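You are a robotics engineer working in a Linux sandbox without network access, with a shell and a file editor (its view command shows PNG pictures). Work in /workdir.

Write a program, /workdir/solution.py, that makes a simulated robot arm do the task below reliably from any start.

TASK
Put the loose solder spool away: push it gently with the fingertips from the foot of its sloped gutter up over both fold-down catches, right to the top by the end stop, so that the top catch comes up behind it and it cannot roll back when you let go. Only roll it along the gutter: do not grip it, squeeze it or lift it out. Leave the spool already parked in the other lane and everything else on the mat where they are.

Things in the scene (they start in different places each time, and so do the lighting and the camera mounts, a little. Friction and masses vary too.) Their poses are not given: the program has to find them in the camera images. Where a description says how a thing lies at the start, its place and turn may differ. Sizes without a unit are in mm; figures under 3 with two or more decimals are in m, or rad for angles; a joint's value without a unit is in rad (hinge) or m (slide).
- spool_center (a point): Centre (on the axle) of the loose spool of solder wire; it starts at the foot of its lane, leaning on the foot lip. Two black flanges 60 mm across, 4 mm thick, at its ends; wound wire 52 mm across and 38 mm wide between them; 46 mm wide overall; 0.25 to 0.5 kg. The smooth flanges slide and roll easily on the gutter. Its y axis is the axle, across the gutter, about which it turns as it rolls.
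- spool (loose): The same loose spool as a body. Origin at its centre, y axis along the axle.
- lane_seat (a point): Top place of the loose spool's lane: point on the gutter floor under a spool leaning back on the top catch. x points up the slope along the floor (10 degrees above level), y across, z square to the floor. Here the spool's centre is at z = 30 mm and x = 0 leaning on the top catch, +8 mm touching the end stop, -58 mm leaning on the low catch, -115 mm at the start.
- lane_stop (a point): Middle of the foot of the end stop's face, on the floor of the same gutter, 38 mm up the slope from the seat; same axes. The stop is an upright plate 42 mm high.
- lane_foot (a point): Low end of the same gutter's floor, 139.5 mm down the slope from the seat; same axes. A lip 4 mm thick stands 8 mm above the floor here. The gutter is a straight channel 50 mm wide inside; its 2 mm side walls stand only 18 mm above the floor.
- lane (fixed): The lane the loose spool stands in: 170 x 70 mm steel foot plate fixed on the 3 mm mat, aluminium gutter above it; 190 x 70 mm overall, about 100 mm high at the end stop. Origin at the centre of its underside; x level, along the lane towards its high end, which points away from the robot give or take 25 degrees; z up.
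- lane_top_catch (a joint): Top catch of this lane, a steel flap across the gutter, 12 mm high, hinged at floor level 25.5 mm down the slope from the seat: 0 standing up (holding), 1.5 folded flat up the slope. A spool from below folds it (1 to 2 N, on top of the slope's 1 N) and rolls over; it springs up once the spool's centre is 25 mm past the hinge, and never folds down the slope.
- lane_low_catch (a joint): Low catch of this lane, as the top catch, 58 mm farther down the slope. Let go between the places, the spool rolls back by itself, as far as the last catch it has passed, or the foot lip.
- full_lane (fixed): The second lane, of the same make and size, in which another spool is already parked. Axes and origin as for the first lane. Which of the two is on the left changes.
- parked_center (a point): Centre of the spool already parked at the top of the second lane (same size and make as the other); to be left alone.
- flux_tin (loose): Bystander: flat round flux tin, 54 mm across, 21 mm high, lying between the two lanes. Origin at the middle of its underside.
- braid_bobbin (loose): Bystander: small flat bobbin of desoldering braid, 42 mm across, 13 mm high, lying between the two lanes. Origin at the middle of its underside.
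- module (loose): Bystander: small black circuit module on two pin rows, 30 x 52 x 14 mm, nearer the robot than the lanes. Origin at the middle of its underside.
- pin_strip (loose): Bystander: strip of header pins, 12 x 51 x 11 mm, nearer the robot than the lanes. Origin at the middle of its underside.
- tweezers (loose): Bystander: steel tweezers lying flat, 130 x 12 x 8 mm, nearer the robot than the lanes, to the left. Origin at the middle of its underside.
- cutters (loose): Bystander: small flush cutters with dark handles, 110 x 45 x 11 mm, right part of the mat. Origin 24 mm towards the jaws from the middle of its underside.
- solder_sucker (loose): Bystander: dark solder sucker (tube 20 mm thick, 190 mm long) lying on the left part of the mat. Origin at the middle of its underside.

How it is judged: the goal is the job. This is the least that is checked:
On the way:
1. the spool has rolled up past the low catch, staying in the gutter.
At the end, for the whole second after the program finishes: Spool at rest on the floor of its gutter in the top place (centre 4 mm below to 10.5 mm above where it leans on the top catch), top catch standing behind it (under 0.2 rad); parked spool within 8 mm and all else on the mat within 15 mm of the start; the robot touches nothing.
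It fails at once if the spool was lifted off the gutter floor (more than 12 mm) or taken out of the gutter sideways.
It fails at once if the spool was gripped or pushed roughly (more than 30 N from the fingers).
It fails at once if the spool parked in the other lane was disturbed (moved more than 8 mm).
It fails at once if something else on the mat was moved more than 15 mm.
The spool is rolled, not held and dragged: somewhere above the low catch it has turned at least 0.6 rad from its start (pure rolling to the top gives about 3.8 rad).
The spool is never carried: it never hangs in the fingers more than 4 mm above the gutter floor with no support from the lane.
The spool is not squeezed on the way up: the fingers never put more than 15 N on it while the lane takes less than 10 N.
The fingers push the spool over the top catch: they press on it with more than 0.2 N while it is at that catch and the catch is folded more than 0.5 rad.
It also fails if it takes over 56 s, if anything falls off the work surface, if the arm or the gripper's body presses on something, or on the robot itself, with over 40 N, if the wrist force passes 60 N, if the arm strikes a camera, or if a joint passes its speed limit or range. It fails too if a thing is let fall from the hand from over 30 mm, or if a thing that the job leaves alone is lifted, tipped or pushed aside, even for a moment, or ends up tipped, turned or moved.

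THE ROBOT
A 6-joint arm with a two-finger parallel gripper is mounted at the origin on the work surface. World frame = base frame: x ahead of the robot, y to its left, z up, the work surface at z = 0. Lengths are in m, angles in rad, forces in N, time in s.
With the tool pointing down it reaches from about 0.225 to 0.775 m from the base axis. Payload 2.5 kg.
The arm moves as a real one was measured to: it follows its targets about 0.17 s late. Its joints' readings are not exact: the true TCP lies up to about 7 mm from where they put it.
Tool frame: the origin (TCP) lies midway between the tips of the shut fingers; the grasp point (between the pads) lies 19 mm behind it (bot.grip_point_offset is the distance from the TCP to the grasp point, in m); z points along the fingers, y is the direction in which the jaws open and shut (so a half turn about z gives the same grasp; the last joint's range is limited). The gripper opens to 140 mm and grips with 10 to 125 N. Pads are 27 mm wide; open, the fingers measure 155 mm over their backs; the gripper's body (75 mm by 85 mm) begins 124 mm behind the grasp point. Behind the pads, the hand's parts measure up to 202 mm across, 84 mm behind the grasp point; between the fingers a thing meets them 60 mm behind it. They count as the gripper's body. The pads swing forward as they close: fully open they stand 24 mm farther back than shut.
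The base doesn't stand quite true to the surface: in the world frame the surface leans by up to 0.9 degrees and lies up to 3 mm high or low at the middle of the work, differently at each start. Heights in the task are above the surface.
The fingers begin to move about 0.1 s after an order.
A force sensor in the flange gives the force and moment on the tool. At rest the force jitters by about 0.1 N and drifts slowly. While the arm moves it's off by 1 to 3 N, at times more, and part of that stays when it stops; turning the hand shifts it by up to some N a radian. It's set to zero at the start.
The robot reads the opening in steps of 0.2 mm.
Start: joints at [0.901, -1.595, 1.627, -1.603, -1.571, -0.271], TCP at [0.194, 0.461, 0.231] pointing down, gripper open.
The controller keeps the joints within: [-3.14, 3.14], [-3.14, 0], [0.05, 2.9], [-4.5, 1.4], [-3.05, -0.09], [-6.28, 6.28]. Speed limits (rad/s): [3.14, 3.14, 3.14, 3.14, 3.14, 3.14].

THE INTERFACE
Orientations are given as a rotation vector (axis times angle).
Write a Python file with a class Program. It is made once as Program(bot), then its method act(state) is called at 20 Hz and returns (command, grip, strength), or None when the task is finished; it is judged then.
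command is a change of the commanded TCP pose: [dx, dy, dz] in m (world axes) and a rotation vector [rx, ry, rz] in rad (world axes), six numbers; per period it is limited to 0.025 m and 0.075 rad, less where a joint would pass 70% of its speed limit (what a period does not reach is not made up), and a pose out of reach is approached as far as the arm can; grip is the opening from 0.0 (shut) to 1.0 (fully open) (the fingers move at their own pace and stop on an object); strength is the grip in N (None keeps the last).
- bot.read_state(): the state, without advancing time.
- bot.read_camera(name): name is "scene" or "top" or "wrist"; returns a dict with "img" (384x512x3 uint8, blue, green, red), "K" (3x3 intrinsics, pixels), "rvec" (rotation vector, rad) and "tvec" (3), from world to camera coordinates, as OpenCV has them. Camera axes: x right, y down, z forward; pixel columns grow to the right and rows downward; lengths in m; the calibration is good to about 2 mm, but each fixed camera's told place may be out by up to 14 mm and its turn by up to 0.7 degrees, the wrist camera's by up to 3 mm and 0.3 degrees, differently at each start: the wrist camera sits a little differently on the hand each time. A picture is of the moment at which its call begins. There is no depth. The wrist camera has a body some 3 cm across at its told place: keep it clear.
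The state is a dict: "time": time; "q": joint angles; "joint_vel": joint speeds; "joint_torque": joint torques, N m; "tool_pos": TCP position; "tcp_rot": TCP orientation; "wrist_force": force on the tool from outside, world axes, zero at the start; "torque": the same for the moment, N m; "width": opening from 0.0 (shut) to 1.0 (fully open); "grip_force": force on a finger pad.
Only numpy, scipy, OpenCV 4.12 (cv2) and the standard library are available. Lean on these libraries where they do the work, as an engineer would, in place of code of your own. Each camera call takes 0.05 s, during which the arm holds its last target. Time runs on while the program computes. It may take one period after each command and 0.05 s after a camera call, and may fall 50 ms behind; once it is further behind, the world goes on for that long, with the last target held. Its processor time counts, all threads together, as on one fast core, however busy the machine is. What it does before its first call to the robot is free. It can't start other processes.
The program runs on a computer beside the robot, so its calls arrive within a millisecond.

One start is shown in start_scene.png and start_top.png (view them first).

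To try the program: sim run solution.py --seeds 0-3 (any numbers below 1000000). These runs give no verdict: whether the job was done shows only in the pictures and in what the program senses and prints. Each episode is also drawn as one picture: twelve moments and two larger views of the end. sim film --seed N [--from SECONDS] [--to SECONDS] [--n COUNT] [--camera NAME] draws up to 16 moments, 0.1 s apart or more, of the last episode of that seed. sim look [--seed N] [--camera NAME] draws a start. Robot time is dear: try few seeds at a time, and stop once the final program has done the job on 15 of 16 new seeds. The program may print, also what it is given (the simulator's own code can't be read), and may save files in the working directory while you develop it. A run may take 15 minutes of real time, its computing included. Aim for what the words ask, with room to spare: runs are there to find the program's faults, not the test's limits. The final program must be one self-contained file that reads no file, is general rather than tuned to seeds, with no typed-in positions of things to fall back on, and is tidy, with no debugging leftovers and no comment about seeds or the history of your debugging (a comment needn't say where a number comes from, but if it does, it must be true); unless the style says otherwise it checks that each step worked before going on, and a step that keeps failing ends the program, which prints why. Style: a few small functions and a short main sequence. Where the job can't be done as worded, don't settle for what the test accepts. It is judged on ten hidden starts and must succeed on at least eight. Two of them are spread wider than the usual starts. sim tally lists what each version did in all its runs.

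View /workdir/start_scene.png

View /workdir/start_top.png

```bash
cd /workdir; ls -la; sim --help; sim run --help; sim look --help; sim film --help; nproc; python3 -V
```

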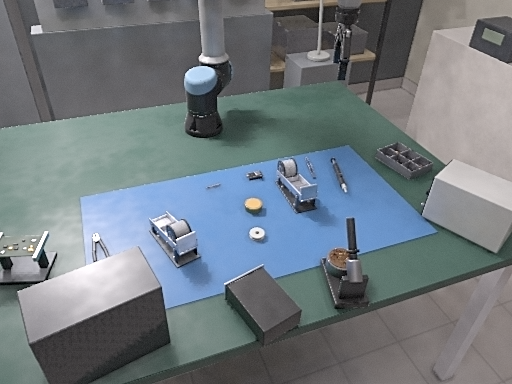

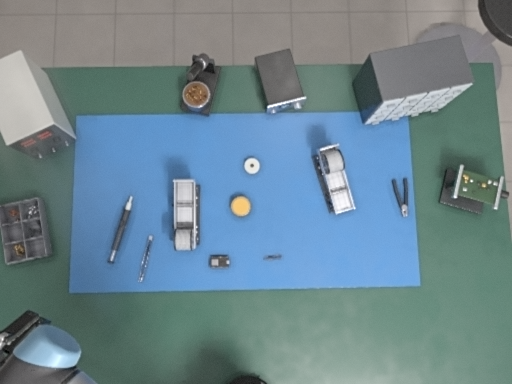

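```text
total 520
drwxr-xr-x  3 agent agent   4096 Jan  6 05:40 .
drwxr-xr-x 23 root  root    4096 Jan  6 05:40 ..
drwxr-xr-x  2 agent agent   4096 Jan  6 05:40 pics
-rw-r--r--  1 agent agent 276857 Jan  1  1970 start_scene.png
-rw-r--r--  1 agent agent 240405 Jan  1  1970 start_top.png
usage: sim [-h] {run,look,film,tally} ...

positional arguments:
  {run,look,film,tally}

options:
  -h, --help            show this help message and exit
usage: sim run [-h] [--seeds SEEDS] [--film] program

positional arguments:
  program

options:
  -h, --help     show this help message and exit
  --seeds SEEDS
  --film
usage: sim look [-h] [--seed SEED] [--camera CAMERA]

options:
  -h, --help       show this help message and exit
  --seed SEED
  --camera CAMERA
usage: sim film [-h] [--seed SEED] [--from START] [--to STOP] [--n N]
                [--camera CAMERA]

options:
  -h, --help       show this help message and exit
  --seed SEED
  --from START
  --to STOP
  --n N
  --camera CAMERA
4
Python 3.13.15
```

```bash
cd /workdir; for s in 1 2 3; do sim look --seed $s --camera top; done; sim look --seed 1 --camera wrist; sim look --seed 1; ls pics; python3 -c "
import cv2
a=cv2.imread('start_top.png')[120:280,150:380]; b=cv2.imread('start_scene.png')[140:280,130:360]
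import numpy as np
cv2.imwrite('z.png',cv2.resize(np.vstack([a,b]),None,fx=4,fy=4,interpolation=cv2.INTER_CUBIC))"
```

View /workdir/z.png

```text
picture: /workdir/pics/look_1.png
picture: /workdir/pics/look_2.png
picture: /workdir/pics/look_3.png
picture: /workdir/pics/look_4.png
picture: /workdir/pics/look_5.png
look_1.png
look_2.png
look_3.png
look_4.png
look_5.png
```

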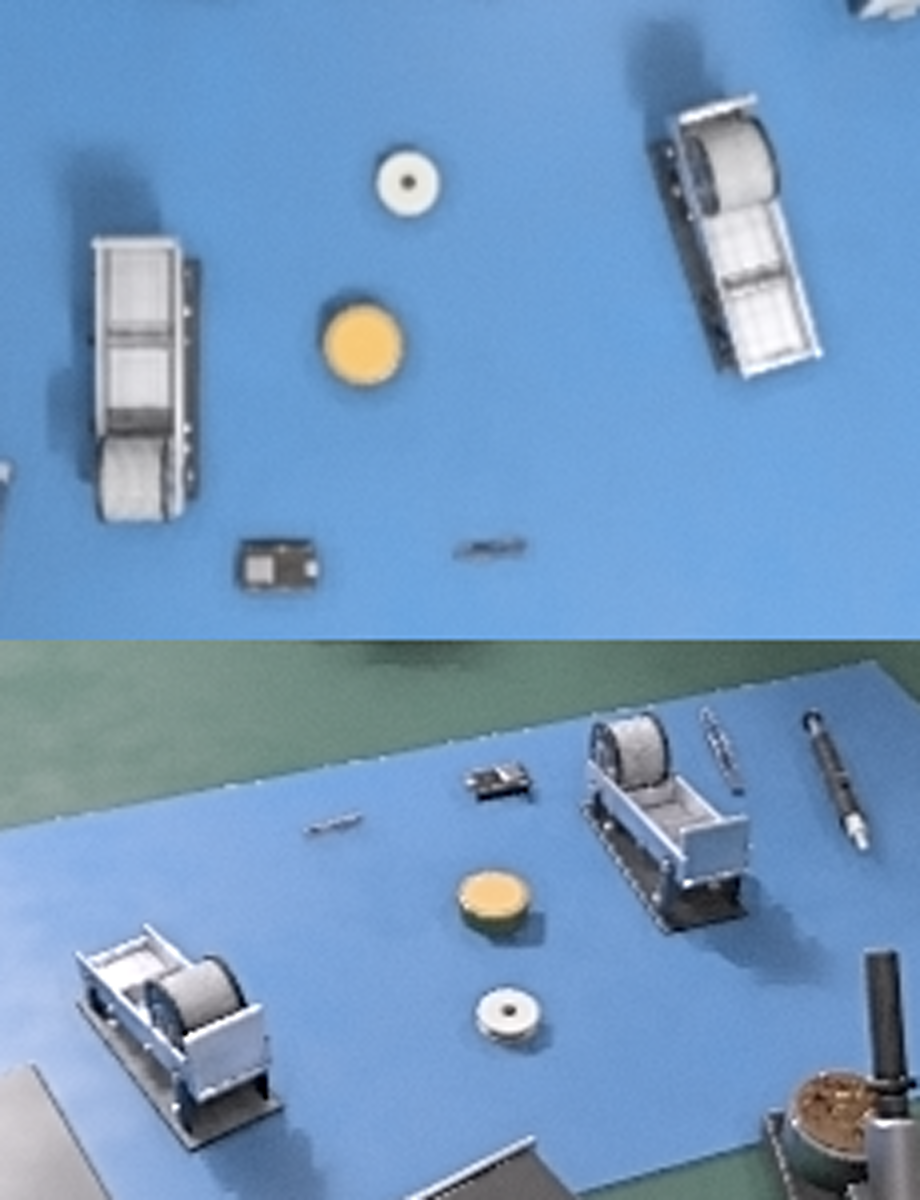

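```bash
cd /workdir; python3 -c "
import cv2,numpy as np
I=[cv2.imread(f'pics/look_{i}.png') for i in range(1,6)]
print([i.shape for i in I])
I=[cv2.resize(i,(640,480)) for i in I]; I.append(I[0]*0)
cv2.imwrite('z.png',np.vstack([np.hstack(I[:3]),np.hstack(I[3:])]))"
```

View /workdir/z.png

```text
[(384, 512, 3), (384, 512, 3), (384, 512, 3), (384, 512, 3), (384, 512, 3)]
```

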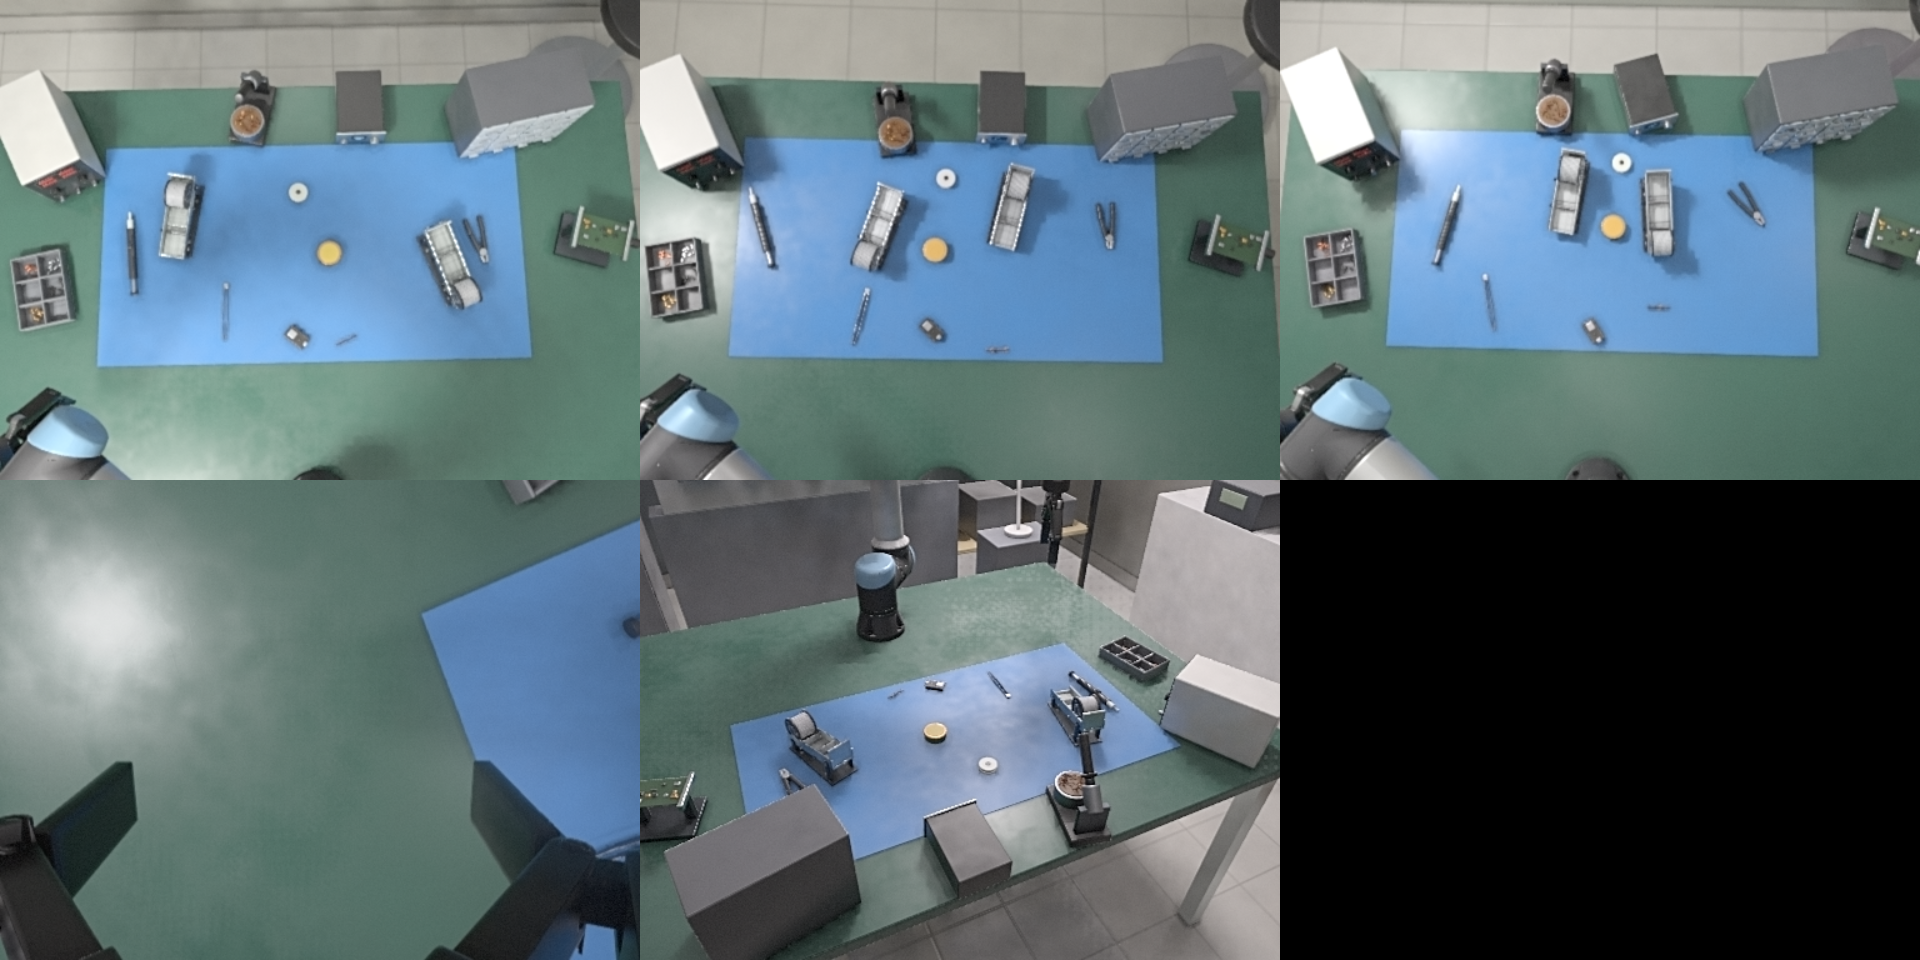

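```bash
cd /workdir; mkdir -p data; cat > probe0.py <<'E'
import pickle,glob,numpy as np
class Program:
    def __init__(s,bot):
        s.bot=bot; s.n=0; s.d={c:bot.read_camera(c) for c in('top','scene','wrist')}; s.d['st']=bot.read_state()
        print(s.d['st'],bot.grip_point_offset)
    def act(s,st):
        s.n+=1
        if s.n<36: return np.zeros(6),0.0,20
        s.d['shut']=s.bot.read_camera('wrist'); s.d['st2']=st
        pickle.dump(s.d,open(f'data/p0_{len(glob.glob("data/p0_*"))}.pkl','wb'))
E
sim run probe0.py --seeds 0-3
python3 -c "
import pickle,numpy as np,cv2
np.set_printoptions(precision=4,suppress=True)
for i in range(4):
  d=pickle.load(open(f'data/p0_{i}.pkl','rb'))
  for c in('top','scene','shut'):
    R=cv2.Rodrigues(np.array(d[c]['rvec']))[0];p=-R.T@d[c]['tvec'];print(c,np.array(d[c]['K']).ravel(),p,R[2])
  Rt=cv2.Rodrigues(np.array(d['st2']['tcp_rot']))[0];print(Rt.T@(p-d['st2']['tool_pos']),Rt.T@R.T,d['st2']['width'])
cv2.imwrite('z.png',cv2.resize(d['shut']['img'],None,fx=2,fy=2))
"
```

View /workdir/z.png

```text
seed 0: ran (3.25 s)
  peaks (forces smoothed over 0.04 s; joint_speed as a share of its limit): {'wrist_N': 0.33, 'joint_speed': 0.0}
  printed:
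    {'time': 0.15, 'q': array([ 0.900684, -1.594488,  1.6272  , -1.6035  , -1.5708  , -0.271296]), 'joint_vel': array([ 5.05464248e-05,  8.24940735e-04, -1.79184979e-03, -1.24863075e-03,
            1.57464289e-04, -1.00071049e-03]), 'joint_torque': array([-1.36454310e-02, -2.30868408e+01, -2.36424553e+01, -2.61767363e+00,
           -2.44848642e-02,  1.41737668e-02]), 'tool_pos': array([0.19416164, 0.46077164, 0.23119308]), 'tcp_rot': array([ 2.61745999e+00,  1.73737431e+00, -1.06514312e-05]), 'wrist_force': array([-0.03822141,  0.14102915, -0.0986727 ]), 'torque': array([-0.00530758,  0.00299727,  0.01216333]), 'grip_force': 0.0, 'width': 1.0003499999999999} 0.0188
seed 1: ran (3.25 s)
  peaks (forces smoothed over 0.04 s; joint_speed as a share of its limit): {'wrist_N': 0.34, 'joint_speed': 0.0}
  printed:
    {'time': 0.15, 'q': array([ 0.900684, -1.594512,  1.6272  , -1.6035  , -1.5708  , -0.271308]), 'joint_vel': array([ 0.00014397, -0.00119607, -0.00072251,  0.00013376,  0.00035205,
            0.00166881]), 'joint_torque': array([-3.78050280e-01, -2.23868933e+01, -2.37011570e+01, -2.61857824e+00,
            3.44916664e-04,  8.65096070e-03]), 'tool_pos': array([0.19416063, 0.46077035, 0.23120464]), 'tcp_rot': array([-2.61745349e+00, -1.73739262e+00, -2.51963015e-05]), 'wrist_force': array([ 0.13580071, -0.03153233, -0.0099827 ]), 'torque': array([ 0.01035066, -0.00088415,  0.00029368]), 'grip_force': 0.0, 'width': 1.0003499999999999} 0.0188
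seed 2: ran (3.25 s)
  peaks (forces smoothed over 0.04 s; joint_speed as a share of its limit): {'wrist_N': 0.33, 'joint_speed': 0.0}
  printed:
    {'time': 0.15, 'q': array([ 0.900696, -1.594512,  1.627188, -1.603512, -1.5708  , -0.271296]), 'joint_vel': array([-0.00059938,  0.00084661,  0.00020468, -0.0002351 ,  0.00168395,
            0.00019421]), 'joint_torque': array([ 5.45924362e-02, -2.32246371e+01, -2.36455707e+01, -2.58805013e+00,
           -1.78491822e-02, -1.04500305e-02]), 'tool_pos': array([0.19416032, 0.46077927, 0.23121174]), 'tcp_rot': array([-2.61744730e+00, -1.73738851e+00, -6.10437974e-05]), 'wrist_force': array([-0.09932205,  0.03918699,  0.07673298]), 'torque': array([0.00075659, 0.00311008, 0.00034737]), 'grip_force': 0.0, 'width': 1.0003499999999999} 0.0188
seed 3: ran (3.25 s)
  peaks (forces smoothed over 0.04 s; joint_speed as a share of its limit): {'wrist_N': 0.31, 'joint_speed': 0.0}
  printed:
    {'time': 0.15, 'q': array([ 0.900708, -1.5945  ,  1.6272  , -1.6035  , -1.5708  , -0.271308]), 'joint_vel': array([ 0.00067485,  0.00107586, -0.0003701 , -0.0005555 ,  0.00186124,
            0.00108716]), 'joint_torque': array([ 3.96049631e-01, -2.33496101e+01, -2.36441106e+01, -2.58823258e+00,
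           -2.27764582e-02, -2.21036642e-02]), 'tool_pos': array([0.19415008, 0.46077565, 0.23119886]), 'tcp_rot': array([2.61743181e+00, 1.73742348e+00, 7.27244069e-06]), 'wrist_force': array([ 0.0727016 , -0.06528359, -0.14237814]), 'torque': array([-0.00281496,  0.00767765,  0.00836076]), 'grip_force': 0.0, 'width': 1.0003499999999999} 0.0188
seed 0 drawn, picture: /workdir/pics/film_4_0.png
seed 1 drawn, picture: /workdir/pics/film_4_1.png
seed 2 drawn, picture: /workdir/pics/film_4_2.png
seed 3 drawn, picture: /workdir/pics/film_4_3.png
4 run
top [434.7574   0.     252.6632   0.     434.7574 193.1822   0.       0.
   1.    ] [0.3782 0.0029 1.2363] [ 0.1587 -0.0125 -0.9872]
scene [424.7975   0.     250.7651   0.     424.7975 184.7016   0.       0.
   1.    ] [ 1.4346 -0.3669  0.8588] [-0.7103  0.2904 -0.6412]
shut [407.3425   0.     260.5016   0.     407.3425 188.8829   0.       0.
   1.    ] [0.2311 0.531  0.4539] [-0.0921 -0.2182 -0.9716]
[ 0.079   0.0068 -0.2227] [[ 0.0007 -0.9716 -0.2368]
 [ 1.      0.0008 -0.0002]
 [ 0.0004 -0.2368  0.9716]] 0.0
top [434.7574   0.     252.6632   0.     434.7574 193.1822   0.       0.
   1.    ] [ 0.3752 -0.0058  1.2316] [ 0.1373  0.01   -0.9905]
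scene [424.7975   0.     250.7651   0.     424.7975 184.7016   0.       0.
   1.    ] [ 1.4258 -0.3754  0.8719] [-0.698   0.2891 -0.6552]
shut [407.3425   0.     260.5016   0.     407.3425 188.8829   0.       0.
   1.    ] [0.2311 0.531  0.4539] [-0.0921 -0.2182 -0.9716]
[ 0.079   0.0068 -0.2227] [[ 0.0007 -0.9716 -0.2368]
 [ 1.      0.0008 -0.0002]
 [ 0.0004 -0.2368  0.9716]] 0.0
top [434.7574   0.     252.6632   0.     434.7574 193.1822   0.       0.
   1.    ] [0.3782 0.0037 1.225 ] [ 0.1451  0.0051 -0.9894]
scene [424.7975   0.     250.7651   0.     424.7975 184.7016   0.       0.
   1.    ] [ 1.4367 -0.389   0.8262] [-0.718   0.3213 -0.6174]
shut [407.3425   0.     260.5016   0.     407.3425 188.8829   0.       0.
   1.    ] [0.2311 0.531  0.4539] [-0.0921 -0.2182 -0.9716]
[ 0.079   0.0068 -0.2227] [[ 0.0007 -0.9716 -0.2368]
 [ 1.      0.0008 -0.0002]
 [ 0.0004 -0.2368  0.9716]] 0.0
top [434.7574   0.     252.6632   0.     434.7574 193.1822   0.       0.
   1.    ] [ 0.3907 -0.021   1.2108] [ 0.1477  0.0051 -0.989 ]
scene [424.7975   0.     250.7651   0.     424.7975 184.7016   0.       0.
   1.    ] [ 1.4203 -0.378   0.8823] [-0.7055  0.3051 -0.6397]
shut [407.3425   0.     260.5016   0.     407.3425 188.8829   0.       0.
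   1.    ] [0.2311 0.531  0.4539] [-0.0921 -0.2182 -0.9716]
[ 0.079   0.0068 -0.2227] [[ 0.0007 -0.9716 -0.2368]
 [ 1.      0.0008 -0.0002]
 [ 0.0003 -0.2368  0.9716]] 0.0
```

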